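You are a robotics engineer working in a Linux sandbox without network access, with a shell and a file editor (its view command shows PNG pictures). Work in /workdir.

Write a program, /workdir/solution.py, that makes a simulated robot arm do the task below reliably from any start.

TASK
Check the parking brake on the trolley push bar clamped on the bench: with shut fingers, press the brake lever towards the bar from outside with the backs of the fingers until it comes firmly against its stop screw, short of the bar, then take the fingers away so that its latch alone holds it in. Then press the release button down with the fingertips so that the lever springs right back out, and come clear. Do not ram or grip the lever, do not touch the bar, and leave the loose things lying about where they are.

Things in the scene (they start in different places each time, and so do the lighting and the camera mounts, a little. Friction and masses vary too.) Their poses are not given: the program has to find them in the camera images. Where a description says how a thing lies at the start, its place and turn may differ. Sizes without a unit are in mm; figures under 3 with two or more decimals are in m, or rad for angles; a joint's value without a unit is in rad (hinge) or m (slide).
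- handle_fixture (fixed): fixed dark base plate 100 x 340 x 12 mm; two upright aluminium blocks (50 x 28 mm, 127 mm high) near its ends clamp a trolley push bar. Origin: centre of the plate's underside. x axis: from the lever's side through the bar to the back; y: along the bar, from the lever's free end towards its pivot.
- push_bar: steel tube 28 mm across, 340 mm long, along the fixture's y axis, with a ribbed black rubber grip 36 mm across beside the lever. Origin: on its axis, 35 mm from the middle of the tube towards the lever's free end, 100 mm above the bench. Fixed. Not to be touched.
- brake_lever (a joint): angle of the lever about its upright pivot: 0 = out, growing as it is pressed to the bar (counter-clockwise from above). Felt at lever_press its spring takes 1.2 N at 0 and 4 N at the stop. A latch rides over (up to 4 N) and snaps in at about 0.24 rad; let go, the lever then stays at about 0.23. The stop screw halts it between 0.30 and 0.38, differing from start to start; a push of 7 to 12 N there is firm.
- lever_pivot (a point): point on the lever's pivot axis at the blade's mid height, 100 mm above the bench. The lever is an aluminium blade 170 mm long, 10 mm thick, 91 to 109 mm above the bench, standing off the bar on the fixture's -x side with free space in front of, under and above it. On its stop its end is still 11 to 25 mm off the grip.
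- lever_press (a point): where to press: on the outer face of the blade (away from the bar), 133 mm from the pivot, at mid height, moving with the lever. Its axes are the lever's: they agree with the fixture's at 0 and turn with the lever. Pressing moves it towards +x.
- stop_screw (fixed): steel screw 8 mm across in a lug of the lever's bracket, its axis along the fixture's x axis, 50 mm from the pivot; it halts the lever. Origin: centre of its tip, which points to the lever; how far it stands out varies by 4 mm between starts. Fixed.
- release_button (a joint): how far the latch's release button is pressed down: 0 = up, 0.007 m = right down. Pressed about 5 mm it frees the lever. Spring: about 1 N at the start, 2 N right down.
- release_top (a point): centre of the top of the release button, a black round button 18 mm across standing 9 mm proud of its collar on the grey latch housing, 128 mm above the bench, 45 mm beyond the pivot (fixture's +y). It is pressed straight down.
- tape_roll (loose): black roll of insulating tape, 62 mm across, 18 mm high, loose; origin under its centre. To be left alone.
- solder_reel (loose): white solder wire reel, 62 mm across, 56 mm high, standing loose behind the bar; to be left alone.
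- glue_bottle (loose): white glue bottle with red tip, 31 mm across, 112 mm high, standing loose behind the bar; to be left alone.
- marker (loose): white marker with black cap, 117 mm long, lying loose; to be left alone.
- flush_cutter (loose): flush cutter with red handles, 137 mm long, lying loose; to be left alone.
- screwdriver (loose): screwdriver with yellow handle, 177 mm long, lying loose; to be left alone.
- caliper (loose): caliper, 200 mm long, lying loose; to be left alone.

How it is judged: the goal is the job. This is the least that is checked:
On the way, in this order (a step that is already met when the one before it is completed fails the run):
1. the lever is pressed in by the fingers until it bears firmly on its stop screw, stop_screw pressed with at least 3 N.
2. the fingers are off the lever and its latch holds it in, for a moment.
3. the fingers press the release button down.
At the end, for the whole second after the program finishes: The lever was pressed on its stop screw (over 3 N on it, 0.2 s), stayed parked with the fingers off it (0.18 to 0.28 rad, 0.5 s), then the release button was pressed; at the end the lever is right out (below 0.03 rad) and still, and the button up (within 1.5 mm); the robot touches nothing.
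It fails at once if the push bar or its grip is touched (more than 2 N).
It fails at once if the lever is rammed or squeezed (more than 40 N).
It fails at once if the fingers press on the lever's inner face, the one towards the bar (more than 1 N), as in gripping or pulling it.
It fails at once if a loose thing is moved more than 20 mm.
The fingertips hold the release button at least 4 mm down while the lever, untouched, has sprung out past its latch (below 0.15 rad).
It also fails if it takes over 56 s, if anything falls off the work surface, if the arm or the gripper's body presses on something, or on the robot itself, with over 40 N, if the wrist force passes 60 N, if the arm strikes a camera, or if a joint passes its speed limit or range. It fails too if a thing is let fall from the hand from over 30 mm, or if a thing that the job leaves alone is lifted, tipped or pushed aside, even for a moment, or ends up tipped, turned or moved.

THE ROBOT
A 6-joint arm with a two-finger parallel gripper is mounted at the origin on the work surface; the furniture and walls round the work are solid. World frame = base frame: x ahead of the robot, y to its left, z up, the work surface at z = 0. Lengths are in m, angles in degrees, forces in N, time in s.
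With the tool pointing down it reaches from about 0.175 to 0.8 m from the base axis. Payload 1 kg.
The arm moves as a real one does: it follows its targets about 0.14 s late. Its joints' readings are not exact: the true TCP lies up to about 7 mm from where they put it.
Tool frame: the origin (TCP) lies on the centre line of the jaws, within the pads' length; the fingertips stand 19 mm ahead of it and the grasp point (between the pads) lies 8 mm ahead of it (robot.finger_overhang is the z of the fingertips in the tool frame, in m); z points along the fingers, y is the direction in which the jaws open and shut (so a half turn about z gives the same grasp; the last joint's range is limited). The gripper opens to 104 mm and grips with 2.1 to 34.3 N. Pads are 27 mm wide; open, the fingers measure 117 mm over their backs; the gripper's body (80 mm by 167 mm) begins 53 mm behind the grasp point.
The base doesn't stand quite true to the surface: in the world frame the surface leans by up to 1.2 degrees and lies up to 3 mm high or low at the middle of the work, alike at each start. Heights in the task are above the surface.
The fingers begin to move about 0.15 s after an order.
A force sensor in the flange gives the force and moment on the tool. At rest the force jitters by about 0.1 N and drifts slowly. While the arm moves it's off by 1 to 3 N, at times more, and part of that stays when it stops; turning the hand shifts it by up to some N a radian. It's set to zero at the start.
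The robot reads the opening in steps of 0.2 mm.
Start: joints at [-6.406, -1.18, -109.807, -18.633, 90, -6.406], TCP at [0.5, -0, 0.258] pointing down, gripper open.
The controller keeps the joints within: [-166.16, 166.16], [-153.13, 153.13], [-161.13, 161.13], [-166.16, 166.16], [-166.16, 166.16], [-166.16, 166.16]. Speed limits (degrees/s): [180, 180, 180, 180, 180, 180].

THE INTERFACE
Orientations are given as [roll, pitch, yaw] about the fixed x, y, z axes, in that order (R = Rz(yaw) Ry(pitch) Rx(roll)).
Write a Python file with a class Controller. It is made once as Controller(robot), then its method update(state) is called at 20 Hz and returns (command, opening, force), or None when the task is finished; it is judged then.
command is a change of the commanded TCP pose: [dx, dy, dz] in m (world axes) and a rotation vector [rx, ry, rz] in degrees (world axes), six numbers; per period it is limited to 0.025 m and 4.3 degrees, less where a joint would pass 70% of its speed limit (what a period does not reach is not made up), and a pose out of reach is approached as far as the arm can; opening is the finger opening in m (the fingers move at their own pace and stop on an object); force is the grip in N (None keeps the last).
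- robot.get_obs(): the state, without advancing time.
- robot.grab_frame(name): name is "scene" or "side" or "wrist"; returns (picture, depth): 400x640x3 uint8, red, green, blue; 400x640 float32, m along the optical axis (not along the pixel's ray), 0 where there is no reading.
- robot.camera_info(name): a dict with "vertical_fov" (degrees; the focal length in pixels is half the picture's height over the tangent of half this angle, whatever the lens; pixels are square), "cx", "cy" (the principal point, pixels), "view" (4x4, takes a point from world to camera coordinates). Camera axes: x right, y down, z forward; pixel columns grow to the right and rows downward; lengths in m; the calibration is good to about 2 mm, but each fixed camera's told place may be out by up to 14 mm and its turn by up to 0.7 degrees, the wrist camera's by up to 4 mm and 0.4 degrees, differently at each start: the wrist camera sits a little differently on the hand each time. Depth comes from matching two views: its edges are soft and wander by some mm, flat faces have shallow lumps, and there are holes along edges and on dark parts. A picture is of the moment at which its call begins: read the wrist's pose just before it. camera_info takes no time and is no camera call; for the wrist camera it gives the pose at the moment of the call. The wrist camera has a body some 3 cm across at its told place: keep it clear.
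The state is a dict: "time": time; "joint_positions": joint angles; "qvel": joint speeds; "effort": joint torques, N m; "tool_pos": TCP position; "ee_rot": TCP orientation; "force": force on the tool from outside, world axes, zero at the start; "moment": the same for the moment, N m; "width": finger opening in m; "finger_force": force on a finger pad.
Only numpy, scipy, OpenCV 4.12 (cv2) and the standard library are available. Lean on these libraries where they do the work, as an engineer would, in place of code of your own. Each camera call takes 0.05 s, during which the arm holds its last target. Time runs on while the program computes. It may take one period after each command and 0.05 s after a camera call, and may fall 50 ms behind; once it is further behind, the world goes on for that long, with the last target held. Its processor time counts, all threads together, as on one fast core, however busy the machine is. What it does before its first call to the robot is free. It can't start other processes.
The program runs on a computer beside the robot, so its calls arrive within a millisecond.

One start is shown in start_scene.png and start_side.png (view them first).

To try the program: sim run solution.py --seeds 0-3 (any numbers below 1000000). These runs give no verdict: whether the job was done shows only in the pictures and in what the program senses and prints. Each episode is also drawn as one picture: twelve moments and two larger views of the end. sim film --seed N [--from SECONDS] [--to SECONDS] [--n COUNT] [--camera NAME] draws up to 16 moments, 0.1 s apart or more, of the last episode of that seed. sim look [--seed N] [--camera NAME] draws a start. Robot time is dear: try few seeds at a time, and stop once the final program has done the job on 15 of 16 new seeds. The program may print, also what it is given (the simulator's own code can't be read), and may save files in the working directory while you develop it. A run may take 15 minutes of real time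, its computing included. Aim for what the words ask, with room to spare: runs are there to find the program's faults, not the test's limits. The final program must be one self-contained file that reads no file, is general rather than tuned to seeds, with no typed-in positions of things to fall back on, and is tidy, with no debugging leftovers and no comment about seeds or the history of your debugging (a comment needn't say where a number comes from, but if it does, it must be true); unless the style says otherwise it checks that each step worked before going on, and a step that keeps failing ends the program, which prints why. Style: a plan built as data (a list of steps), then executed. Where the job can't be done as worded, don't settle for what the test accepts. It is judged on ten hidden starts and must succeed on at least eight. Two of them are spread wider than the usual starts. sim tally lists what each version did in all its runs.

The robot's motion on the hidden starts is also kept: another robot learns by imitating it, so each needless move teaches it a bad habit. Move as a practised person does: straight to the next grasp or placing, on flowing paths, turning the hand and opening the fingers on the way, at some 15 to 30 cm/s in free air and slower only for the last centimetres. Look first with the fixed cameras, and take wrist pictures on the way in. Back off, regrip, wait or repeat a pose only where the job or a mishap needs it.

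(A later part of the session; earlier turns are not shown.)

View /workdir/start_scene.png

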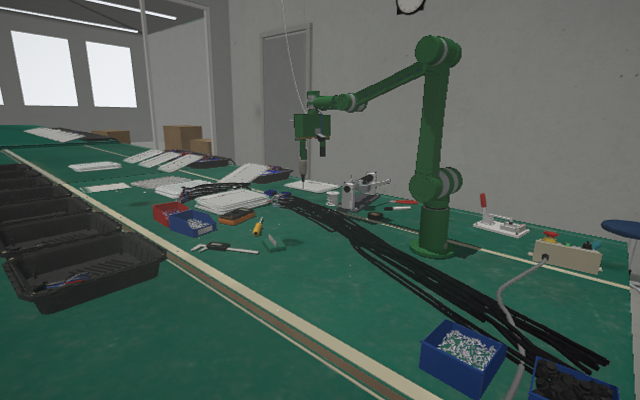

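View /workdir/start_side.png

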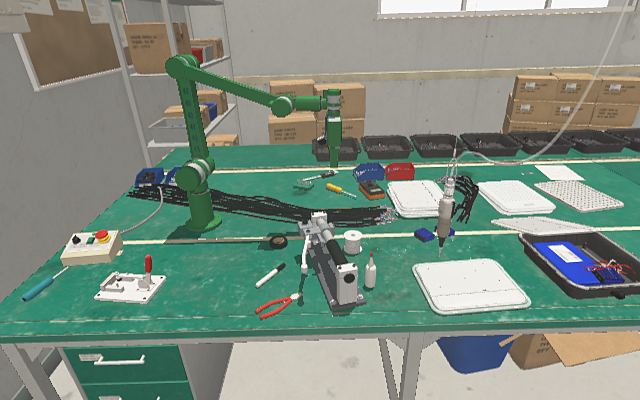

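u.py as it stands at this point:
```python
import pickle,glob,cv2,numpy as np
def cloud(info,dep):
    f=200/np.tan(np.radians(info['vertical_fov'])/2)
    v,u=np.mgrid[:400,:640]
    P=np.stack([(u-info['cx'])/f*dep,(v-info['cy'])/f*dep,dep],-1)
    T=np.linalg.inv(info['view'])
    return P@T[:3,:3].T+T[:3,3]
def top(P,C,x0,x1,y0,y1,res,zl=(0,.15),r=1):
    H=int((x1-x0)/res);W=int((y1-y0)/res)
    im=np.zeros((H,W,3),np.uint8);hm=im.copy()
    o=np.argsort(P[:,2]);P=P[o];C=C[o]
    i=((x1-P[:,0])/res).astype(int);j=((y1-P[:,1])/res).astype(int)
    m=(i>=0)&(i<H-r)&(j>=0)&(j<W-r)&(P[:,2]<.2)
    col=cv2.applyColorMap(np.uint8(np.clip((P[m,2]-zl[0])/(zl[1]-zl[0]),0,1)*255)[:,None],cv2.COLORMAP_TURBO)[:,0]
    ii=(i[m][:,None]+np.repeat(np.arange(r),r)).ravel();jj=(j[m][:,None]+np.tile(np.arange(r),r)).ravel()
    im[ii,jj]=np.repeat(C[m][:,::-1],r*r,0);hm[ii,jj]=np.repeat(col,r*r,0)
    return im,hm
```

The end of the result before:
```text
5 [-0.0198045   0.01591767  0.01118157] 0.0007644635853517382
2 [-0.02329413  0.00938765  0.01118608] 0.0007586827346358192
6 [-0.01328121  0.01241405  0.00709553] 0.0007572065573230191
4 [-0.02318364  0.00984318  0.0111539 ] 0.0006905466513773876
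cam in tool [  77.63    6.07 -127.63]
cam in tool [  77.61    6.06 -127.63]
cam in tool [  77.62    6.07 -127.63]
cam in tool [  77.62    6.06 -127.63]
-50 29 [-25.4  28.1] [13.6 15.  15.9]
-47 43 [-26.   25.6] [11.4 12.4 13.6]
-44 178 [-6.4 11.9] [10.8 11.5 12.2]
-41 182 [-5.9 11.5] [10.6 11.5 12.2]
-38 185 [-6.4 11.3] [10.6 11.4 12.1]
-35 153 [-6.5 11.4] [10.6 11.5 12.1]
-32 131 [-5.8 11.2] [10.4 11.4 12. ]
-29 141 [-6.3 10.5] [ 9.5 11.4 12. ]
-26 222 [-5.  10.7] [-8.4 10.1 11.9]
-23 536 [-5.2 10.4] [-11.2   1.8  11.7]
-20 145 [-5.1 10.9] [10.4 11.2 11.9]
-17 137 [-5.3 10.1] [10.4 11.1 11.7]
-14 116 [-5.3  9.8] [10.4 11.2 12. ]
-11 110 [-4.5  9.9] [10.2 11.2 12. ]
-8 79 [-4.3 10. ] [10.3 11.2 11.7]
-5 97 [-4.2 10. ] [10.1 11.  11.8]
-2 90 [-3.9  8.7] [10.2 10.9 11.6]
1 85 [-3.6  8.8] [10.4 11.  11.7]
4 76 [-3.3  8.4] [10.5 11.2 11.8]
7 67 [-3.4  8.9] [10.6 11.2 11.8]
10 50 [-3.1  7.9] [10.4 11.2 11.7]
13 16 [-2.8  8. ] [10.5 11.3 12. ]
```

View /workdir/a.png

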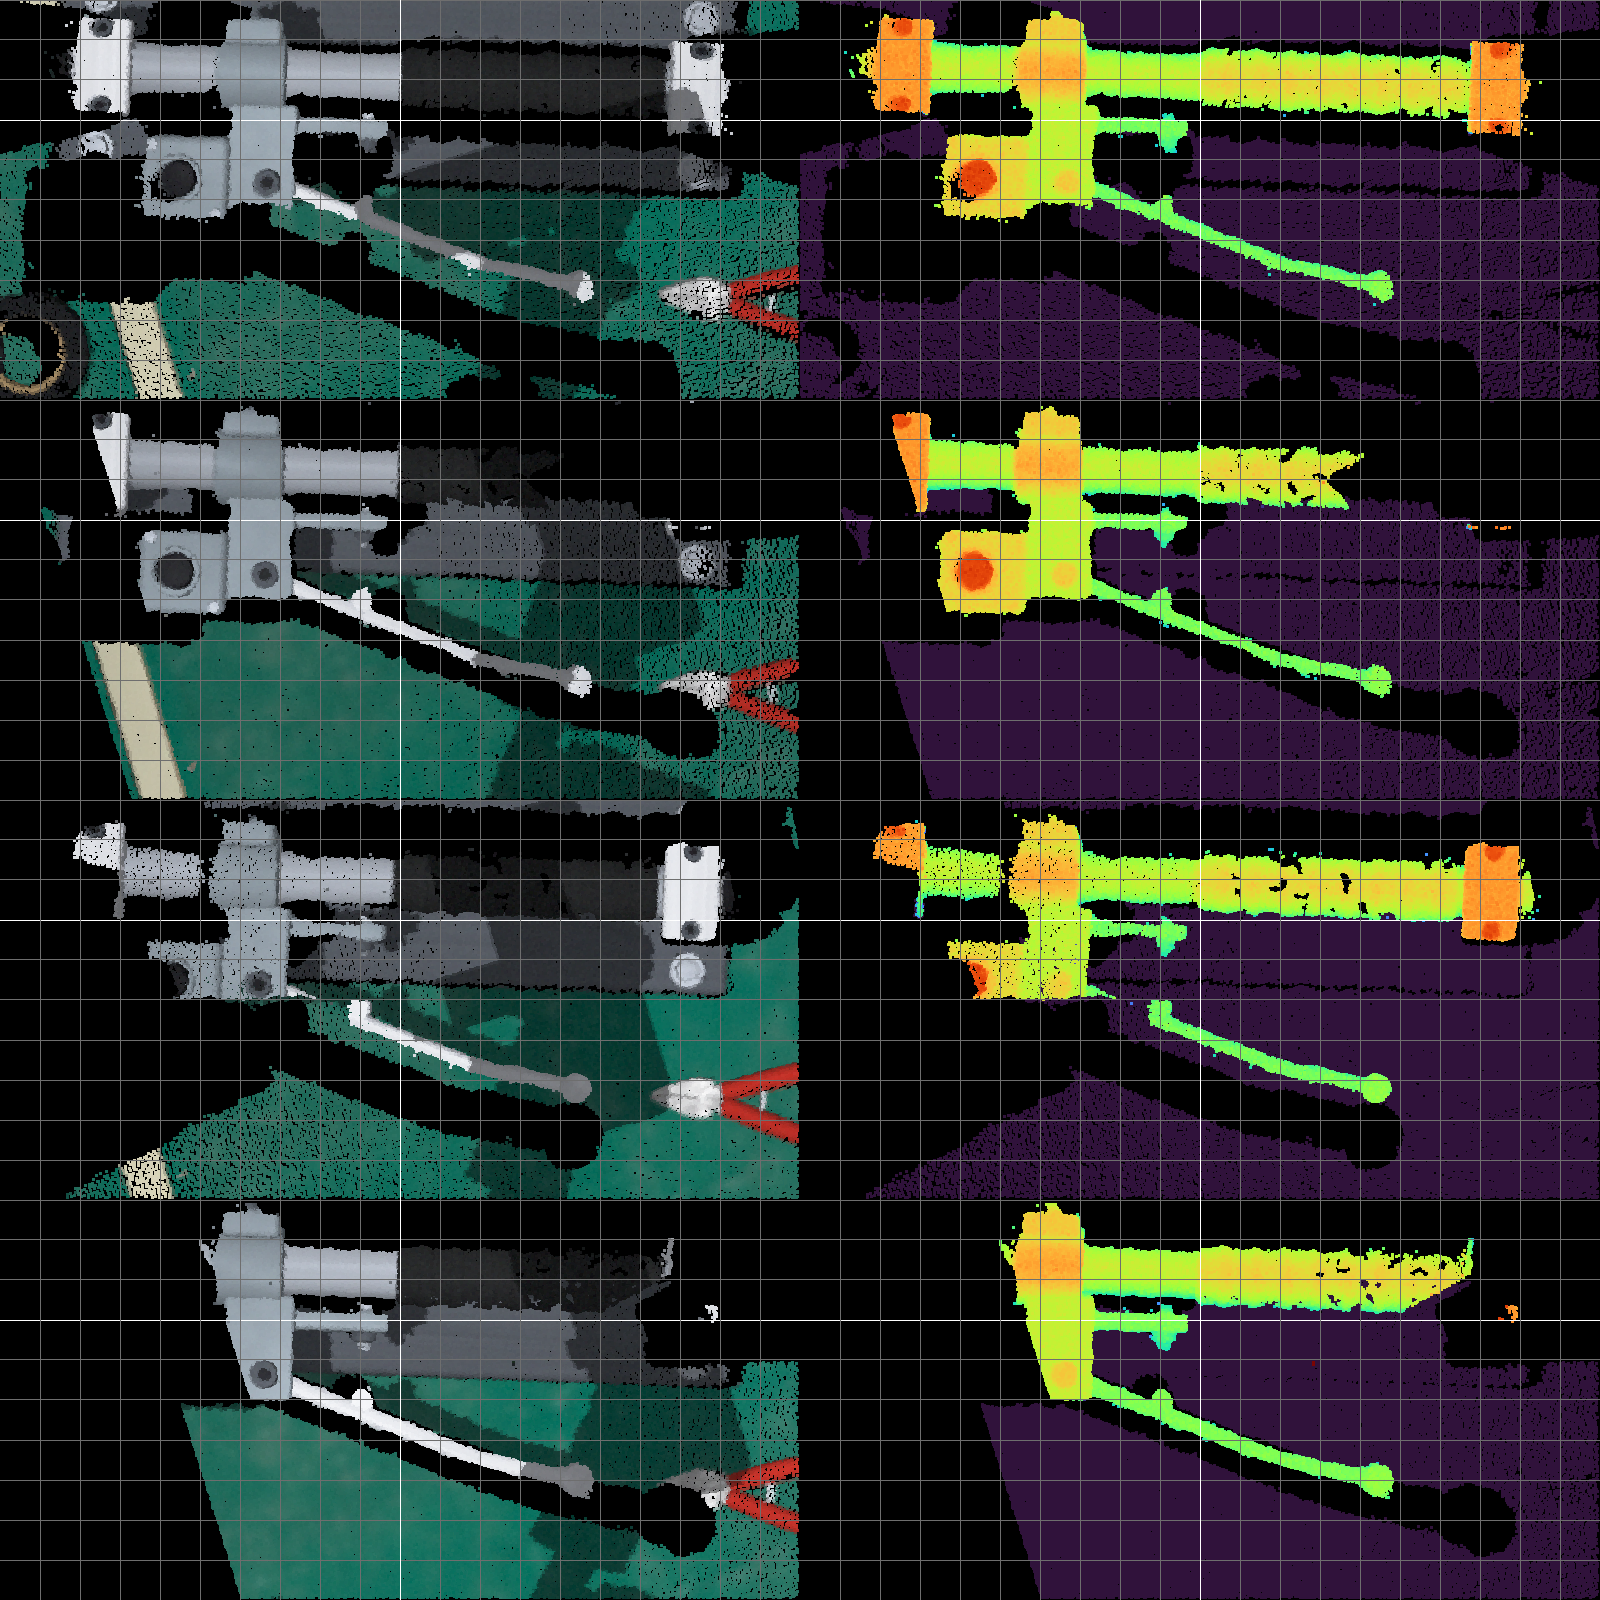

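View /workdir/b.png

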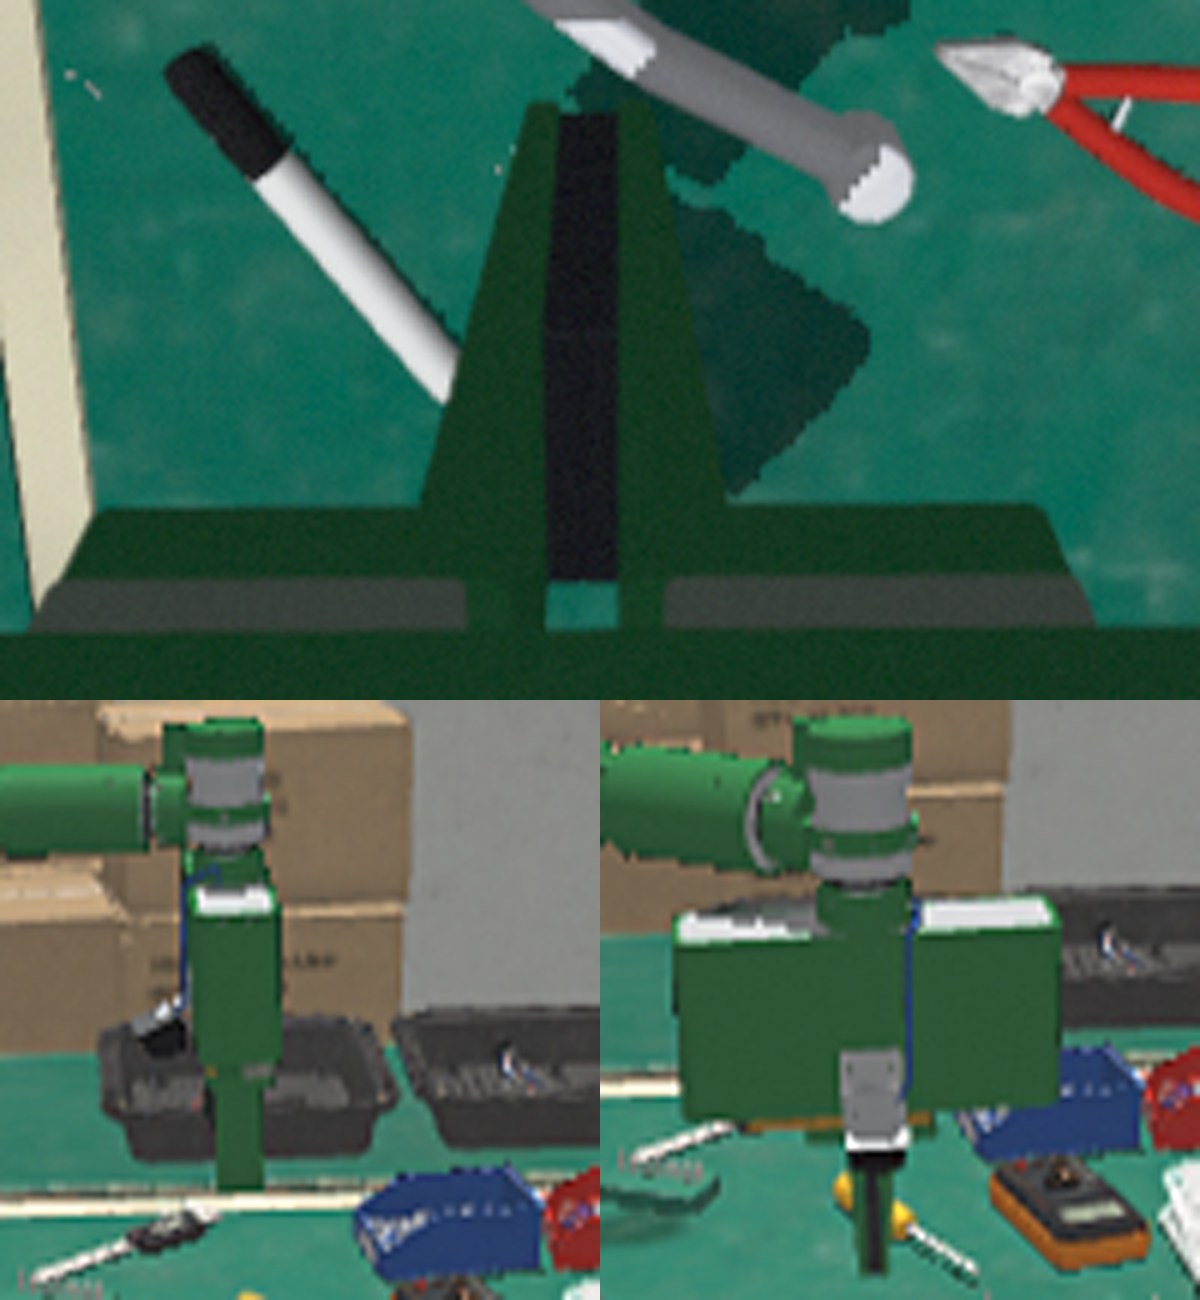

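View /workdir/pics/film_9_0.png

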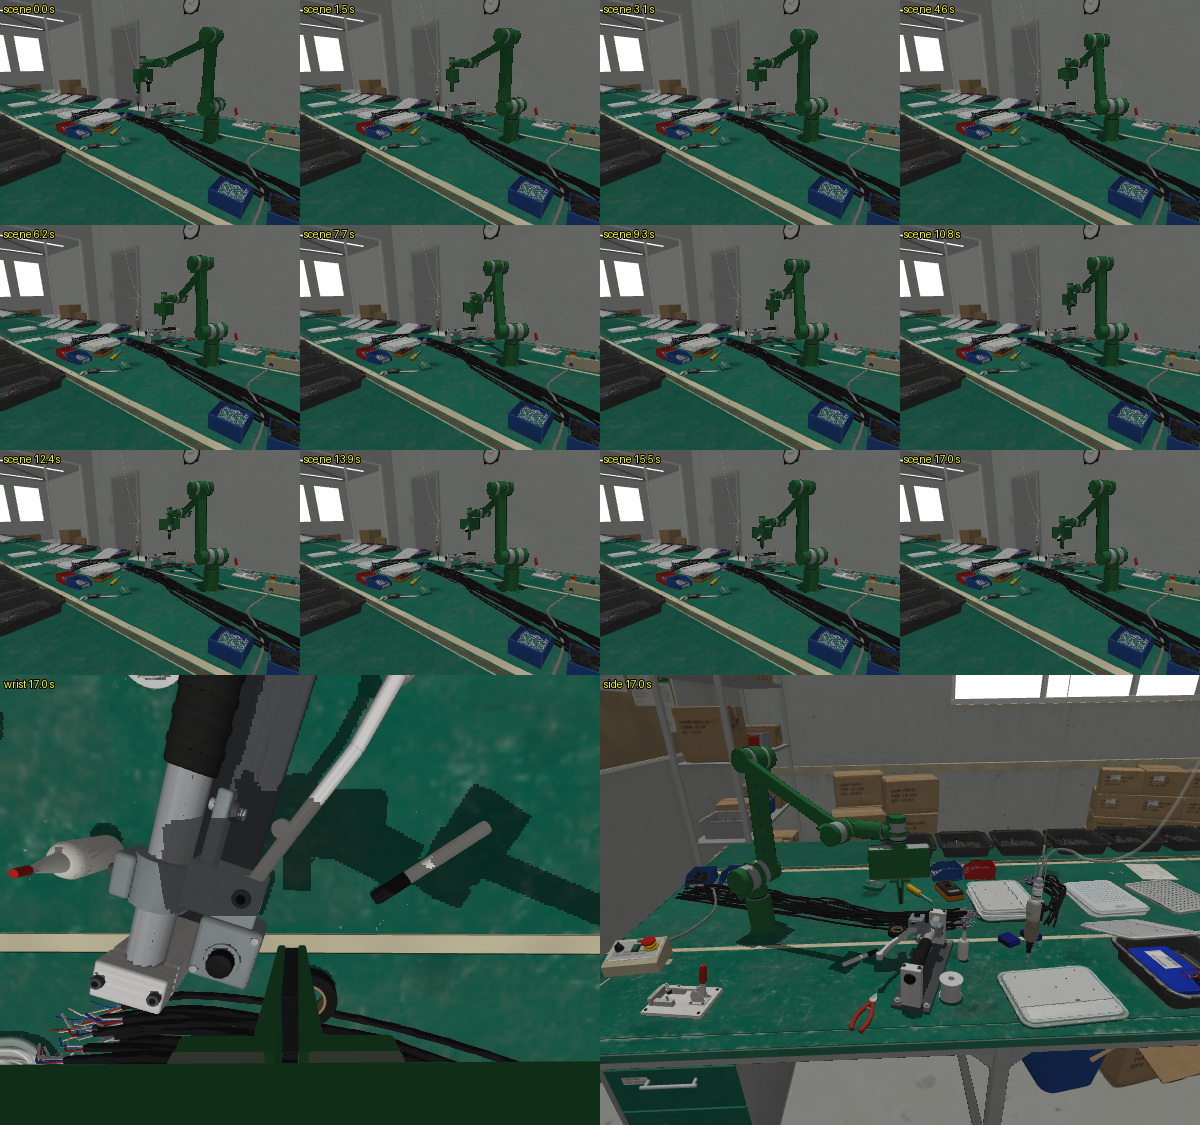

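```bash
cd /workdir; cat > m.py <<'E'
from u import *
from scipy.spatial.transform import Rotation as R
from scipy.optimize import least_squares
fr,log=pickle.load(open('d/survey.pkl','rb'))
W=[f for f in fr if f[0]=='wrist']
print([f[1]['joint_positions'].round(0) for f in W])
def clean(dep):
    k=np.ones((3,3),np.uint8)
    hi=cv2.dilate(dep,k);lo=cv2.erode(np.where(dep>0,dep,9).astype('f4'),k)
    return (dep>0)&(hi-lo<0.008)
def ext(d): return np.linalg.norm(np.maximum(d,0),axis=1)+np.minimum(d.max(1),0)
def box(p,x0,x1,y0,y1,z0,z1): 
    lo=np.array([x0,y0,z0]);hi=np.array([x1,y1,z1]);return ext(np.maximum(lo-p,p-hi))
def cy(p,r,y0,y1): return ext(np.c_[np.hypot(p[:,0],p[:,2]-100)-r,np.maximum(y0-p[:,1],p[:,1]-y1)])
def cz(p,x,y,r,z0,z1): return ext(np.c_[np.hypot(p[:,0]-x,p[:,1]-y)-r,np.maximum(z0-p[:,2],p[:,2]-z1)])
def seg(p,a,b,r):
    a=np.array(a);b=np.array(b);t=np.clip((p[:,:2]-a)@(b-a)/((b-a)@(b-a)),0,1)
    return ext(np.c_[np.linalg.norm(p[:,:2]-a-t[:,None]*(b-a),axis=1)-r,abs(p[:,2]-100)-9])
D=dict(by=149,g1=0,rr=22,r0=57,r1=92,bx0=-67,b0=50,b1=83,bz=113,hx0=-75,hx1=-35,h0=84,h1=126,hz=117,ux=-55,uy=109,uz=128,px=-55,py=64,pr=7,pz=118,kx=-91,ky=-44,ex=-102,ey=-94,er=8,lx0=-30,lx1=-22,l0=3,lz=109,cx1=32,c0=60,c1=88,cz=117)
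def sdf(p,d):
    g=type('o',(),d)
    return np.min([cy(p,14,-170,170),cy(p,18,-135,g.g1),box(p,-25,25,g.by-14,g.by+14,0,127),box(p,-25,25,-g.by-14,-g.by+14,0,127),cy(p,g.rr,g.r0,g.r1),
     box(p,g.bx0,0,g.b0,g.b1,87,g.bz),box(p,g.hx0,g.hx1,g.h0,g.h1,85,g.hz),cz(p,g.ux,g.uy,9,100,g.uz),cz(p,g.px,g.py,g.pr,100,g.pz),
     seg(p,(g.px,g.py),(g.kx,g.ky),5),seg(p,(g.kx,g.ky),(g.ex,g.ey),5),cz(p,g.ex,g.ey,g.er,91,109.5),box(p,g.lx0,g.lx1,g.l0,55,91,g.lz),box(p,0,g.cx1,g.c0,g.c1,85,g.cz)],0)
C=[]
for k in range(8):
    n,o,i,im,dep=W[k];m=clean(dep)&(dep>.17);P=cloud(i,dep)[m];c_=im[m]
    q=P[(abs(P[:,2])<.015)&(c_[:,1]>c_[:,0]*1.5)]
    for _ in range(4):
        c=np.linalg.lstsq(np.c_[q[:,:2],np.ones(len(q))],q[:,2],rcond=None)[0];r=q[:,2]-np.c_[q[:,:2],np.ones(len(q))]@c;q=q[abs(r)<2.5*r.std()]
    nrm=np.r_[-c[:2],1];Rt=R.align_vectors([nrm/np.linalg.norm(nrm)],[[0,0,1]])[0].as_matrix()
    o0=np.array([.535,-.281,c@[.535,-.281,1]])
    Q=(P-o0)@Rt@R.from_euler('z',-19.2,degrees=True).as_matrix()*1000
    Q=Q[(Q[:,2]>92)&(Q[:,2]<140)];Q=Q[sdf(Q,D)<10];C.append(Q[::max(1,len(Q)//3000)])
K=list(D)
def tf(Q,v): return (Q-v[:3])@R.from_euler('z',v[3]/100).as_matrix()
def res(x):
    d=dict(zip(K,x[:len(K)]));return np.r_[sdf(np.vstack([tf(Q,x[len(K)+4*j:][:4]) for j,Q in enumerate(C)]),d),.1*(x[:len(K)]-list(D.values()))]
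s=least_squares(res,np.r_[list(D.values()),np.zeros(32)],loss='soft_l1',f_scale=.7,max_nfev=25)
print({k:round(float(v),1) for k,v in zip(K,s.x)});print(s.x[len(K):].reshape(-1,4).round(2),np.median(abs(s.fun)))
A=np.vstack([tf(Q,s.x[len(K)+4*j:][:4]) for j,Q in enumerate(C)])
a,b=top(A/1000,np.zeros((len(A),3),np.uint8),-.12,.04,-.18,.18,.00025,zl=(.09,.135),r=3)
for x in np.arange(-.12,.041,.01): cv2.line(b,(0,int((.04-x)/.00025)),(1500,int((.04-x)/.00025)),(255,255,255) if abs(x)<1e-6 else (70,70,70))
for y in np.arange(-.18,.18,.01): cv2.line(b,(int((.18-y)/.00025),0),(int((.18-y)/.00025),800),(255,255,255) if abs(y)<1e-6 else (70,70,70))
cv2.imwrite('a.png',b)
E
python3 m.py
```

View /workdir/a.png

```text
[array([  -6.,   -1., -110.,  -18.,   90.,   -6.]), array([ -23.,    3., -107.,  -20.,   90., -113.]), array([ -36.,   13.,  -96.,  -18.,   90., -127.]), array([ -30.,    6., -115.,  -31.,   90., -119.]), array([ -41.,   16., -103.,  -29.,   90., -131.]), array([ -37.,    7., -103.,  -20.,   90.,  -37.]), array([ -37.,    7., -102.,  -19.,   90.,   54.]), array([ -27.,    4., -116.,  -30.,   90.,   63.])]
{'by': 150.2, 'g1': -0.8, 'rr': 21.4, 'r0': 58.0, 'r1': 91.9, 'bx0': -66.8, 'b0': 52.2, 'b1': 84.7, 'bz': 114.3, 'hx0': -75.8, 'hx1': -35.4, 'h0': 85.0, 'h1': 128.5, 'hz': 117.9, 'ux': -54.8, 'uy': 110.0, 'uz': 128.8, 'px': -54.2, 'py': 64.7, 'pr': 6.2, 'pz': 118.5, 'kx': -97.4, 'ky': -63.2, 'ex': -102.2, 'ey': -95.3, 'er': 8.4, 'lx0': -32.8, 'lx1': -20.0, 'l0': 3.8, 'lz': 109.7, 'cx1': 28.6, 'c0': 60.4, 'c1': 89.1, 'cz': 118.3}
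[[-4.23 -0.59 -2.49 -0.09]
 [-1.38 -0.03 -2.59 -0.48]
 [-0.22  1.35 -2.41  0.4 ]
 [-0.96  1.37 -2.58 -0.17]
 [-0.02  1.62 -2.41  0.35]
 [-3.96  0.51 -2.73 -0.21]
 [-4.02  3.8  -2.73  0.36]
 [-4.6   3.81 -2.47  0.38]] 0.6065894097837798
```

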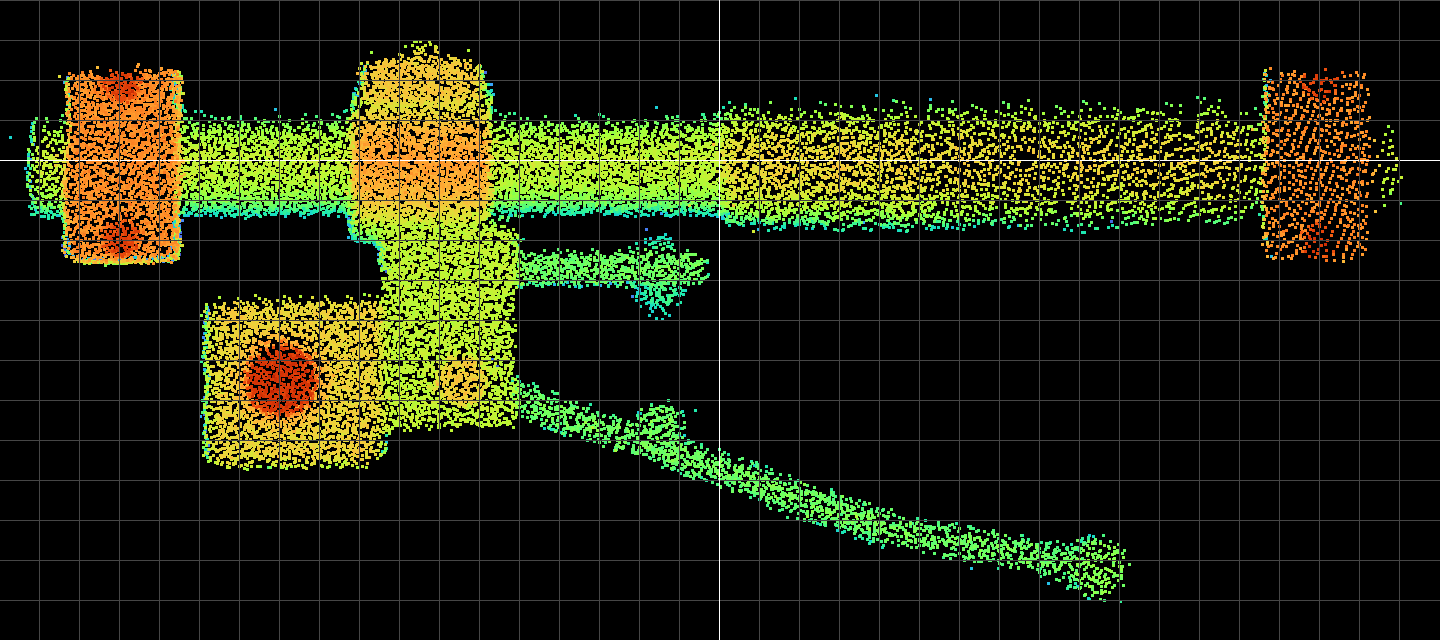

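```bash
cd /workdir; cat > solution.py <<'E'
"""Check the parking brake on a trolley push bar.

The side camera finds the fixture, and a wrist picture taken on the way in refines it. The
backs of the shut fingers swing the lever to its stop screw under force control, the fingers
leave it on its latch, and the fingertips press the release button. The wrist camera confirms
the lever's angle after each of these.

Lengths are in m and angles in rad. The hand always points down, so a pose is (x, y, z, yaw).
The bar frame has the fixture's axes, with its origin on the bench under the middle of the tube.
"""
from collections import Counter, deque, namedtuple

import cv2
import numpy as np
from scipy.interpolate import BSpline
from scipy.optimize import least_squares
from scipy.spatial.transform import Rotation

MM = 0.001

# Robot.
PERIOD = 0.05
START_POSE = (0.5, 0.0, 0.2576, 0.0)
REACH = (0.175, 0.8)
MAX_STEP = 0.02
MAX_TURN = np.radians(4.2)
SHUT_GRIP = 10.0
FINGER_HALF_WIDTH = 13.5 * MM
FINGER_THICKNESS = 6.8 * MM

# Shape of the fixture in the bar frame.
BAR_HEIGHT = 100 * MM
BOXES = MM * np.array([                      # lower and upper corner
    [[-25, 136, 0], [25, 164, 127]],         # block at the pivot's end
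    [[-25, -164, 0], [25, -136, 127]],       # block at the free end
    [[-67, 52, 87], [0, 85, 114]],           # lever bracket
    [[-76, 85, 85], [-35, 128, 118]],        # latch housing
    [[-32, 4, 91], [-22, 52, 109]],          # lug of the stop screw
    [[0, 60, 85], [28, 89, 118]],            # ears of the clamp
])
SLEEVES = MM * np.array([                    # round the bar's axis: radius, from y, to y
    [14, -170, 170],                         # tube
    [18, -136, 0],                           # grip
    [21.5, 58, 92],                          # clamp
])
BUTTON = MM * np.array([-55, 110, 128])
BUTTON_RADIUS = 9 * MM
BUTTON_TRAVEL = 7 * MM
PIVOT = MM * np.array([-55, 65])
BLADE = MM * np.array([[0, 0], [-37.3, -107], [-47, -160]])   # centre line, from the pivot
BLADE_TOP = 109 * MM
PRESS_POINT = MM * np.array([-45.7, -125])   # on the outer face, from the pivot
PRESS_NORMAL = -0.18                         # heading of the push on that face
PRESS_RADIUS = np.linalg.norm(PRESS_POINT)

# Lever angles.
LEVER_OUT = 0.03
LEVER_FREED = 0.08
LEVER_PARKED = (0.18, 0.28)
LEVER_STOP = (0.30, 0.38)
STOP_SLACK = 0.05

# Motion and forces.
FREE_SPEED = 0.28
TURN_SPEED = np.radians(72)
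ACCELERATION = 0.7
SWING_SPEED = 0.04
DROP_SPEED = 0.025
CREEP_SPEED = 0.01
LEVER_TIP_HEIGHT = 84 * MM
BUTTON_HOVER = 12 * MM
CLEAR_TIP_HEIGHT = 190 * MM
LOOKOUT = (-0.09, 0.08, 0.235)
LEVER_FORCE = 9.5
BUTTON_FORCE = 5.0
FORCE_BAND = 1.2
FORCE_GAIN = 0.0016                          # m/s for each N of force error
FORCE_LIMIT = 22.0
TRIES = 3


class StepFailed(Exception):
    """A step's check did not pass; the message says why."""


def require(condition, why):
    if not condition:
        raise StepFailed(why)


def heading(angle):
    return np.array([np.cos(angle), np.sin(angle)])


def turned(xy, angle):
    return xy[0] * heading(angle) + xy[1] * heading(angle + np.pi / 2)


def thinned(points, count):
    return points[::len(points) // count + 1]


class Frame:
    """A right-handed frame placed in the world."""

    def __init__(self, rotation, origin):
        self.rotation = rotation
        self.origin = np.asarray(origin, float)
        self.axes = rotation.as_matrix()
        self.yaw = np.arctan2(self.axes[1, 0], self.axes[0, 0])

    def to_world(self, points):
        return points @ self.axes.T + self.origin

    def to_local(self, points):
        return (points - self.origin) @ self.axes

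    def moved(self, shift, yaw):
        """This frame shifted along its own axes and turned about its own z axis."""
        return Frame(self.rotation * Rotation.from_rotvec([0, 0, yaw]),
                     self.to_world(np.asarray(shift)))


def tool_frame(state):
    return Frame(Rotation.from_euler("xyz", state["ee_rot"], degrees=True), state["tool_pos"])


# ---------------------------------------------------------------------------------- seeing

def take_cloud(robot, camera, stride):
    """World points of one depth picture, without the smeared ones along edges."""
    info = robot.camera_info(camera)
    _, depth = robot.grab_frame(camera)
    kernel = np.ones((3, 3), np.uint8)
    spread = cv2.dilate(depth, kernel) - cv2.erode(np.where(depth > 0, depth, np.inf), kernel)
    sound = (depth > 0) & (spread < 0.03 * depth)
    rows, columns = stride * np.array(np.nonzero(sound[::stride, ::stride]))
    focal = depth.shape[0] / 2 / np.tan(np.radians(info["vertical_fov"]) / 2)
    z = depth[rows, columns]
    points = np.c_[(columns - info["cx"]) * z / focal, (rows - info["cy"]) * z / focal, z]
    view = np.asarray(info["view"])
    return (points - view[:3, 3]) @ view[:3, :3]


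def take_wrist_cloud(robot):
    """World points seen from the wrist, lined up on the shut fingers and without the hand."""
    tool = tool_frame(robot.get_obs())
    points = tool.to_local(take_cloud(robot, "wrist", 2))
    x, y, z = points.T
    flank = points[(abs(x - FINGER_HALF_WIDTH) < 8 * MM) & (abs(y) < 16 * MM) & (abs(z) < 10 * MM)]
    require(len(flank) > 20, "the wrist camera does not see the shut fingers")
    mount_error = np.array([np.median(flank[:, 0]) - FINGER_HALF_WIDTH,
                            np.percentile(flank[:, 1], [3, 97]).mean(), 0])
    hand = (z < robot.finger_overhang + 2 * MM) & (abs(x) < 0.05) & (abs(y) < 0.1)
    return tool.to_world(points[~hand] - mount_error)


def bench_frame(points):
    """A frame lying in the bench top, at the robot's base."""
    low = thinned(points[abs(points[:, 2]) < 0.04], 3000)
    require(len(low) > 200, "the bench is not in view")
    terms = np.c_[low[:, :2], np.ones(len(low))]
    plane = np.array([0, 0, np.median(low[:, 2])])
    for band in MM * np.array([20, 10, 6, 4, 3]):
        near = abs(low[:, 2] - terms @ plane) < band
        plane = np.linalg.lstsq(terms[near], low[near, 2], rcond=None)[0]
    return Frame(Rotation.from_rotvec([plane[1], -plane[0], 0]), [0, 0, plane[2]])


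def fixture_distance(points):
    """Signed distance from points in the bar frame to the fixture's fixed parts and button."""
    def solid(*excess):
        excess = np.array(excess)
        return np.linalg.norm(np.maximum(excess, 0), axis=0) + np.minimum(excess.max(axis=0), 0)

    x, y, z = points.T
    from_axis = np.hypot(x, z - BAR_HEIGHT)
    parts = [solid(*np.maximum(low - points, points - high).T) for low, high in BOXES]
    parts += [solid(from_axis - radius, np.maximum(start - y, y - end))
              for radius, start, end in SLEEVES]
    parts.append(solid(np.hypot(x - BUTTON[0], y - BUTTON[1]) - BUTTON_RADIUS,
                       np.maximum(BAR_HEIGHT - z, z - BUTTON[2])))
    return np.min(parts, axis=0)


def at_bar_height(points):
    return points[(points[:, 2] > 0.088) & (points[:, 2] < 0.142)]


def search_fixture(points):
    """Rough bar frame: the best match of the fixture's plan outline anywhere within reach."""
    cell, half = 8 * MM, 24
    points = points[np.hypot(points[:, 0], points[:, 1]) < REACH[1]]
    bench = bench_frame(points)
    raised = at_bar_height(bench.to_local(points))[:, :2]
    raised = raised[np.linalg.norm(raised, axis=1) > REACH[0]]
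    require(len(raised) > 100, "nothing of the fixture's height is in view")
    corner = raised.min(axis=0) - (half + 1) * cell
    columns, rows = np.rint((raised - corner) / cell).astype(int).T
    occupied = np.zeros((rows.max() + half + 2, columns.max() + half + 2), np.float32)
    occupied[rows, columns] = 1

    rows, columns = np.indices((2 * half + 1, 2 * half + 1)).reshape(2, -1) - half
    slice_points = np.c_[columns * cell, rows * cell, np.full(len(rows), BAR_HEIGHT)]
    outline = np.float32(fixture_distance(slice_points) < cell / 2).reshape(2 * half + 1, -1)
    cv2.polylines(outline, [np.int32(np.rint((PIVOT + BLADE) / cell)) + half], False, 1, 2)
    matches = []
    for degrees in range(-180, 180, 5):
        turn = cv2.getRotationMatrix2D((half, half), -degrees, 1)
        template = cv2.warpAffine(outline, turn, outline.shape)
        scores = cv2.matchTemplate(occupied, template - template.mean(), cv2.TM_CCORR)
        _, score, _, place = cv2.minMaxLoc(scores)
        matches.append((score, place, degrees))
    _, place, degrees = max(matches)
    return bench.moved([*(corner + (np.array(place) + half) * cell), 0], np.radians(degrees))


def fit_fixture(points, guess, noise):
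    """Bar frame refined from a guess by fitting the fixture's shape to world points."""
    local = guess.to_local(points)
    nearby = np.linalg.norm(local[:, :2], axis=1) < 0.3
    bench = bench_frame(points[nearby])
    origin = bench.to_local(guess.origin)
    level = bench.moved([origin[0], origin[1], 0], guess.yaw)
    local = thinned(at_bar_height(level.to_local(points[nearby])), 900)
    local = local[fixture_distance(local) < 0.025]
    require(len(local) > 100, "too little of the fixture is in view")

    def misfit(change):
        turn = Rotation.from_rotvec([0, 0, change[3]]).as_matrix()
        return fixture_distance((local - change[:3]) @ turn)

    change = np.zeros(4)
    for loss, scale in ("soft_l1", 2 * noise), ("cauchy", noise):
        change = least_squares(misfit, change, loss=loss, f_scale=scale, ftol=1e-3,
                               x_scale=[0.01, 0.01, 0.01, 0.1], max_nfev=10).x
    require(np.mean(abs(misfit(change)) < 3 * noise) > 0.6, "what is in view is not the fixture")
    return level.moved(change[:3], change[3])


def lever_angle(points):
    """The lever's angle, from the top of its blade among points in the bar frame."""
    top = points[(abs(points[:, 2] - BLADE_TOP) < 3.5 * MM) & (points[:, 0] < -0.036)]
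    x, y = (top[:, :2] - PIVOT).T
    radius = np.hypot(x, y)
    line = np.linspace(BLADE[1], BLADE[2], 5)
    at_rest = np.interp(radius, np.linalg.norm(line, axis=1), np.arctan2(line[:, 0], -line[:, 1]))
    angles = np.arctan2(x, -y) - at_rest
    angles = angles[(abs(radius - 0.097) < 0.075) & (abs(radius - 0.053) > 0.008)
                    & (abs(angles - 0.15) < 0.4)]
    require(len(angles) > 15, "the lever is not in view")
    return np.median(angles)


def button_depth(points):
    """How far the button stands below its full height, from points in the bar frame."""
    top = points[np.linalg.norm(points[:, :2] - BUTTON[:2], axis=1) < 0.7 * BUTTON_RADIUS]
    require(len(top) > 5, "the button is not in view")
    return BUTTON[2] - np.median(top[:, 2])


# ---------------------------------------------------------------------------------- moving

def curve(corners):
    """A smooth curve on 0..1 from the first pose to the last that rounds those between."""
    degree = min(3, len(corners) - 1)
    knots = np.r_[np.zeros(degree), np.linspace(0, 1, len(corners) - degree + 1), np.ones(degree)]
    return BSpline(knots, corners, degree)


def timetable(path, end_speed):
    """Times at which to pass the places 0..1 of a path, within the speed and turn limits."""
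    places = np.linspace(0, 1, 81)
    steps = np.diff(path(places), axis=0) * [1, 1, 1, FREE_SPEED / TURN_SPEED]
    lengths = np.maximum(np.linalg.norm(steps[:, :3], axis=1), abs(steps[:, 3])) + 1e-9
    bends = np.linalg.norm(np.diff(steps[:, :3] / lengths[:, None], axis=0), axis=1) / lengths[1:]
    limits = np.r_[0, np.minimum(FREE_SPEED ** 2, ACCELERATION / (bends + 1e-9)), end_speed ** 2]
    along = np.r_[0, np.cumsum(lengths)]
    speeds = np.sqrt((limits + 2 * ACCELERATION * abs(along[:, None] - along)).min(axis=1))
    return np.r_[0, np.cumsum(2 * lengths / (speeds[:-1] + speeds[1:]))], places


class ForceGauge:
    """Contact force. The sensor's offset turns with the hand, so it is zeroed as a vector
    that is fixed in the tool, plus a constant."""

    def __init__(self, state):
        self.start_axes = tool_frame(state).axes
        self.recent = deque(maxlen=8)
        self.offset = np.zeros(6)

    def add(self, state):
        terms = np.c_[tool_frame(state).axes - self.start_axes, 0.1 * np.eye(3)]
        self.recent.append((terms, np.asarray(state["force"])))

    def zero(self):
        terms, force = (np.mean(column, axis=0) for column in zip(*self.recent))
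        self.offset = np.linalg.pinv(terms) @ force

    def force(self):
        return np.mean([force - terms @ self.offset for terms, force in list(self.recent)[-2:]],
                       axis=0)


# -------------------------------------------------------------------------------- the job

# An action is a generator of target poses, one a period, that raises StepFailed if its check
# fails. The robot then does the step's recovery and goes on from the step named by redo_from.
Step = namedtuple("Step", "name action recovery redo_from")


class Controller:
    def __init__(self, robot):
        self.robot = robot
        self.state = robot.get_obs()
        self.gauge = ForceGauge(self.state)
        self.pose = np.array(START_POSE)
        self.bar = None
        plan = [
            Step("find the fixture", self.find_fixture, self.pause, "find the fixture"),
            Step("reach the lever", self.reach_lever, self.rise_to_lookout, "reach the lever"),
            Step("press the lever", self.press_lever, self.back_off_lever, "reach the lever"),
            Step("leave it parked", self.cross_to_button, self.rise_to_lookout, "reach the lever"),
            Step("press the button", self.press_button, self.aim_again, "press the button"),
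            Step("come clear", self.come_clear, self.aim_again, "press the button"),
        ]
        self.targets = self.execute(plan)

    def update(self, state):
        self.state = state
        self.gauge.add(state)
        target = next(self.targets, None)
        if target is None:
            return None
        step = target - self.pose
        step[:3] /= max(1, np.linalg.norm(step[:3]) / MAX_STEP)
        step[3] = np.clip(step[3], -MAX_TURN, MAX_TURN)
        self.pose = self.pose + step
        return [*step[:3], 0.0, 0.0, np.degrees(step[3])], 0.0, SHUT_GRIP

    def execute(self, plan):
        names = [step.name for step in plan]
        failures = Counter()
        index = 0
        while index < len(plan):
            step = plan[index]
            try:
                yield from step.action()
                index += 1
            except StepFailed as why:
                failures[step.name] += 1
                print(f"'{step.name}' failed: {why}")
                if failures[step.name] == TRIES or sum(failures.values()) > TRIES:
                    print(f"Giving up at '{step.name}': {why}")
                    yield from self.lift()
                    return
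                yield from step.recovery()
                index = names.index(step.redo_from)
        print("Brake checked: it reached its stop, stayed parked and sprang back out.")

    # Poses of the hand.

    def tips_at(self, point, yaw):
        """Pose with the fingertips at a point of the bar frame."""
        x, y, z = self.bar.to_world(np.asarray(point))
        return np.array([x, y, z + self.robot.finger_overhang, yaw])

    def lever_pose(self, angle, tip_height=LEVER_TIP_HEIGHT):
        """Pose with the backs of the fingers flat on the blade, were the lever at this angle."""
        centre = PIVOT + turned(PRESS_POINT - FINGER_THICKNESS * heading(PRESS_NORMAL), angle)
        return self.tips_at([*centre, tip_height], self.bar.yaw + angle + PRESS_NORMAL - np.pi / 2)

    def button_pose(self, gap):
        """Pose with the fingertips this far above the button, the hand turned as it is."""
        return self.tips_at(BUTTON + [0, 0, gap], self.pose[3])

    def tips(self):
        """Where the joints' readings put the fingertips, in the bar frame."""
        tips = tool_frame(self.state).to_world(np.array([0, 0, self.robot.finger_overhang]))
        return self.bar.to_local(tips)

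    def swing(self):
        """The lever's angle that goes with where the fingers are."""
        x, y = self.tips()[:2] - PIVOT
        rest_x, rest_y = PRESS_POINT - FINGER_THICKNESS * heading(PRESS_NORMAL)
        return np.arctan2(x, -y) - np.arctan2(rest_x, -rest_y)

    # Skills.

    def look(self):
        """One wrist picture: the bar frame fitted to it, and its points in that frame."""
        points = take_wrist_cloud(self.robot)
        bar = fit_fixture(points, self.bar, 1 * MM)
        return bar, bar.to_local(points)

    def glide(self, route, end_speed=0.0, when=None, then=None):
        """Flow through the poses that route() gives, bending smoothly if they change on the
        way. Call then() in passing, as soon as when() holds."""
        start = self.pose
        corners = np.array([start, *route()])
        times, places = timetable(curve(corners), end_speed)
        began, elapsed = self.state["time"], 0.0
        while elapsed < times[-1] or then:
            if then and (when() or elapsed >= times[-1]):
                then()
                then = None
            elapsed = self.robot.get_obs()["time"] - began + PERIOD
            corners += 0.3 * (np.array([start, *route()]) - corners)
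            yield curve(corners)(np.interp(elapsed, times, places))

    def bear_on(self, pose_at, push_at, free_speed, creep_from, give_up_at, force, hold):
        """Advance along pose_at(distance), briskly up to creep_from and by feel from there,
        until the push along push_at(distance) has stood at this force for `hold` seconds."""
        distance, held = 0.0, 0.0
        deadline = self.state["time"] + 7
        while held < hold:
            felt = self.gauge.force()
            push = -felt @ push_at(distance)
            require(np.linalg.norm(felt) < FORCE_LIMIT, "the fingers are blocked")
            require(distance < give_up_at, "no firm resistance was met")
            require(self.state["time"] < deadline, "the force did not settle")
            speed = np.clip(FORCE_GAIN * (force - push), -CREEP_SPEED, CREEP_SPEED)
            if push < force - FORCE_BAND:
                speed = max(speed, min(free_speed, 5 * (creep_from - distance)))
            held = held + PERIOD if abs(push - force) < FORCE_BAND else max(0, held - PERIOD)
            distance += speed * PERIOD
            yield pose_at(distance)

    # Steps of the plan.

    def find_fixture(self):
        points = take_cloud(self.robot, "side", 1)
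        self.bar = fit_fixture(points, search_fixture(points), 3 * MM)
        yield from ()

    def reach_lever(self):
        start = self.pose

        def route():
            above = self.lever_pose(-0.2, 0.19)
            midway = (start + above) / 2
            midway[2] = start[2]
            return midway, above, self.lever_pose(-0.22), self.lever_pose(-0.1)

        def refine():
            self.bar, _ = self.look()

        yield from self.glide(route, SWING_SPEED, then=refine, when=lambda: (
            self.tips()[1] < BUTTON[1] and self.state["width"] < 2 * MM))

    def press_lever(self):
        first = -0.1

        def angle_at(distance):
            return first + distance / PRESS_RADIUS

        def push_at(distance):
            return np.r_[heading(self.bar.yaw + angle_at(distance) + PRESS_NORMAL), 0]

        self.gauge.zero()
        yield from self.bear_on(
            lambda distance: self.lever_pose(angle_at(distance)), push_at, SWING_SPEED,
            creep_from=(LEVER_STOP[0] - first) * PRESS_RADIUS,
            give_up_at=(LEVER_STOP[1] + 2 * STOP_SLACK - first) * PRESS_RADIUS,
            force=LEVER_FORCE, hold=0.5)
        require(LEVER_STOP[0] - STOP_SLACK < self.swing() < LEVER_STOP[1] + STOP_SLACK,
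                f"the lever stopped at {self.swing():.2f} rad, not on its stop screw")

    def cross_to_button(self):
        yaw = self.pose[3]

        def route():
            poses = np.array([self.lever_pose(0.12), self.lever_pose(0.1, 0.16),
                              self.button_pose(0.05), self.button_pose(BUTTON_HOVER)])
            poses[:, 3] = self.lever_pose(LEVER_PARKED[0])[3]
            return poses

        def check_parked():
            angle = lever_angle(self.look()[1])
            require(LEVER_PARKED[0] < angle < LEVER_PARKED[1],
                    f"the latch does not hold the lever, which stands at {angle:.2f} rad")

        yield from self.glide(route, DROP_SPEED, lambda: self.tips()[1] > 0, check_parked)

    def press_button(self):
        self.gauge.zero()
        yield from self.bear_on(
            lambda distance: self.button_pose(BUTTON_HOVER - distance),
            lambda distance: np.array([0, 0, -1]), DROP_SPEED,
            creep_from=BUTTON_HOVER + 3 * MM, give_up_at=BUTTON_HOVER + BUTTON_TRAVEL + 10 * MM,
            force=BUTTON_FORCE, hold=0.25)
        for _ in range(4):
            angle = lever_angle(self.bar.to_local(take_wrist_cloud(self.robot)))
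            if angle < LEVER_FREED:
                return
            yield from self.pause()
        raise StepFailed(f"the lever stays at {angle:.2f} rad with the button pressed")

    def come_clear(self):
        yield from self.lift()
        _, points = self.look()
        angle, depth = lever_angle(points), button_depth(points)
        require(angle < LEVER_OUT, f"the lever is not right out: {angle:.2f} rad")
        require(depth < 2 * MM, f"the button stays {depth / MM:.1f} mm down")

    # Recoveries.

    def pause(self):
        for _ in range(5):
            yield self.pose

    def lift(self):
        if self.bar is not None and self.tips()[2] < CLEAR_TIP_HEIGHT:
            above = self.pose + [0, 0, CLEAR_TIP_HEIGHT - self.tips()[2], 0]
            yield from self.glide(lambda: [above])

    def rise_to_lookout(self):
        lookout = self.tips_at(LOOKOUT, self.pose[3])
        above = np.r_[self.pose[:2], lookout[2:]]
        yield from self.glide(lambda: [above, above, lookout])

    def back_off_lever(self):
        away = self.lever_pose(min(self.swing(), 0) - 0.1)
        away[2] = self.pose[2]
        yield from self.glide(lambda: [away])
        yield from self.rise_to_lookout()

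    def aim_again(self):
        yield from self.lift()
        self.bar, _ = self.look()
        yield from self.glide(lambda: [self.button_pose(0.04), self.button_pose(BUTTON_HOVER)],
                              DROP_SPEED)
E
cat > t.py <<'E'
from u import *
import solution as S, time
cv2.setNumThreads(1)
class Rb:
    finger_overhang=.019
    def __init__(s,d,o): s.d=d;s.o=o
    def camera_info(s,n): return s.d[n][0]
    def grab_frame(s,n): return s.d[n][1:]
    def get_obs(s): return s.o
for f in sorted(glob.glob('d/s[0-9]*.pkl')):
    d=pickle.load(open(f,'rb'));r=Rb(d,d['obs'])
    t=time.time();P=S.take_cloud(r,'side',1);g=S.search_fixture(P);t1=time.time();b=S.fit_fixture(P,g,.003);t2=time.time()
    w=S.fit_fixture(S.take_cloud(r,'wrist',2),b,.001)
    print(f,g.origin.round(3),round(np.degrees(g.yaw),1),b.origin.round(4),round(np.degrees(b.yaw),1),w.origin.round(4),round(np.degrees(w.yaw),1),round(t1-t,3),round(t2-t1,3),round(time.time()-t2,3))
    if 's0' in f:b0=b
fr,log=pickle.load(open('d/survey.pkl','rb'))
for n,o,i,im,dep in fr[2:]:
    if n!='wrist':continue
    r=Rb({n:(i,im,dep)},o);t=time.time();P=S.take_wrist_cloud(r);b=S.fit_fixture(P,b0,.001);L=b.to_local(P)
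    try: a=S.lever_angle(L)
    except S.StepFailed as e:a=e
    try: bd=S.button_depth(L)
    except S.StepFailed as e:bd=e
    print(b.origin.round(4),round(np.degrees(b.yaw),2),a,bd,round(time.time()-t,3))
E
OMP_NUM_THREADS=1 python3 t.py
```

```text
d/s0_15693.pkl [ 0.525 -0.293 -0.004] -20.0 [ 0.5307 -0.278  -0.0064] -20.0 [ 0.5307 -0.2801 -0.0064] -19.4 0.036 0.031 0.02
d/s1_32285.pkl [ 0.508 -0.317 -0.01 ] -10.0 [ 0.512  -0.3129 -0.0141] -11.8 [ 0.5004 -0.3151 -0.0045] -11.6 0.024 0.023 0.018
d/s2_32428.pkl [ 0.517 -0.222 -0.007] 15.0 [ 0.5186 -0.2144 -0.0107] 15.2 [ 0.5087 -0.2079 -0.0051] 15.2 0.021 0.021 0.024
d/s3_32447.pkl [ 0.554 -0.231 -0.001] -10.0 [ 0.5556 -0.225  -0.0033] -11.3 [ 0.5405 -0.2418 -0.0058] -11.9 0.029 0.026 0.025
d/s4_32960.pkl [ 0.525 -0.209 -0.004] 5.0 [ 0.5286 -0.1983 -0.0064] 5.3 [ 0.5328 -0.1977 -0.0083] 5.0 0.021 0.021 0.021
d/s5_37678.pkl [ 0.515 -0.282  0.01 ] 5.0 [ 0.5176 -0.2752  0.0061] 4.2 [ 0.5237 -0.2743 -0.0075] 3.6 0.021 0.023 0.017
d/s6_37797.pkl [ 0.525 -0.194  0.004] -10.0 [ 0.5261 -0.1904 -0.0009] -13.4 [ 0.5133 -0.2016 -0.0023] -12.6 0.021 0.027 0.023
d/s7_38064.pkl [ 0.497 -0.236  0.002] 15.0 [ 0.4937 -0.2263 -0.0007] 15.4 [ 0.4993 -0.2336 -0.0039] 14.6 0.016 0.025 0.022
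[ 0.5313 -0.278  -0.0057] -19.43 -0.016292882999765224 -0.001097361441454614 0.022
[ 0.5325 -0.2773 -0.0063] -18.85 -0.0003387806237824531 -0.0008352734467405587 0.022
[ 0.5319 -0.2785 -0.0059] -19.14 -0.04336837525438286 -0.0005638014997823848 0.024
[ 0.5328 -0.2777 -0.0063] -19.05 -0.0023779262991545924 the button is not in view 0.023
[ 0.534  -0.2765 -0.0064] -19.28 0.022798520216864238 -0.0009917585683563712 0.022
[ 0.5349 -0.2787 -0.006 ] -19.01 0.012577400831576269 -0.0005766163812623848 0.021
[ 0.5343 -0.2784 -0.0055] -19.05 -0.002016403819571022 -0.0007328081638624528 0.021
```

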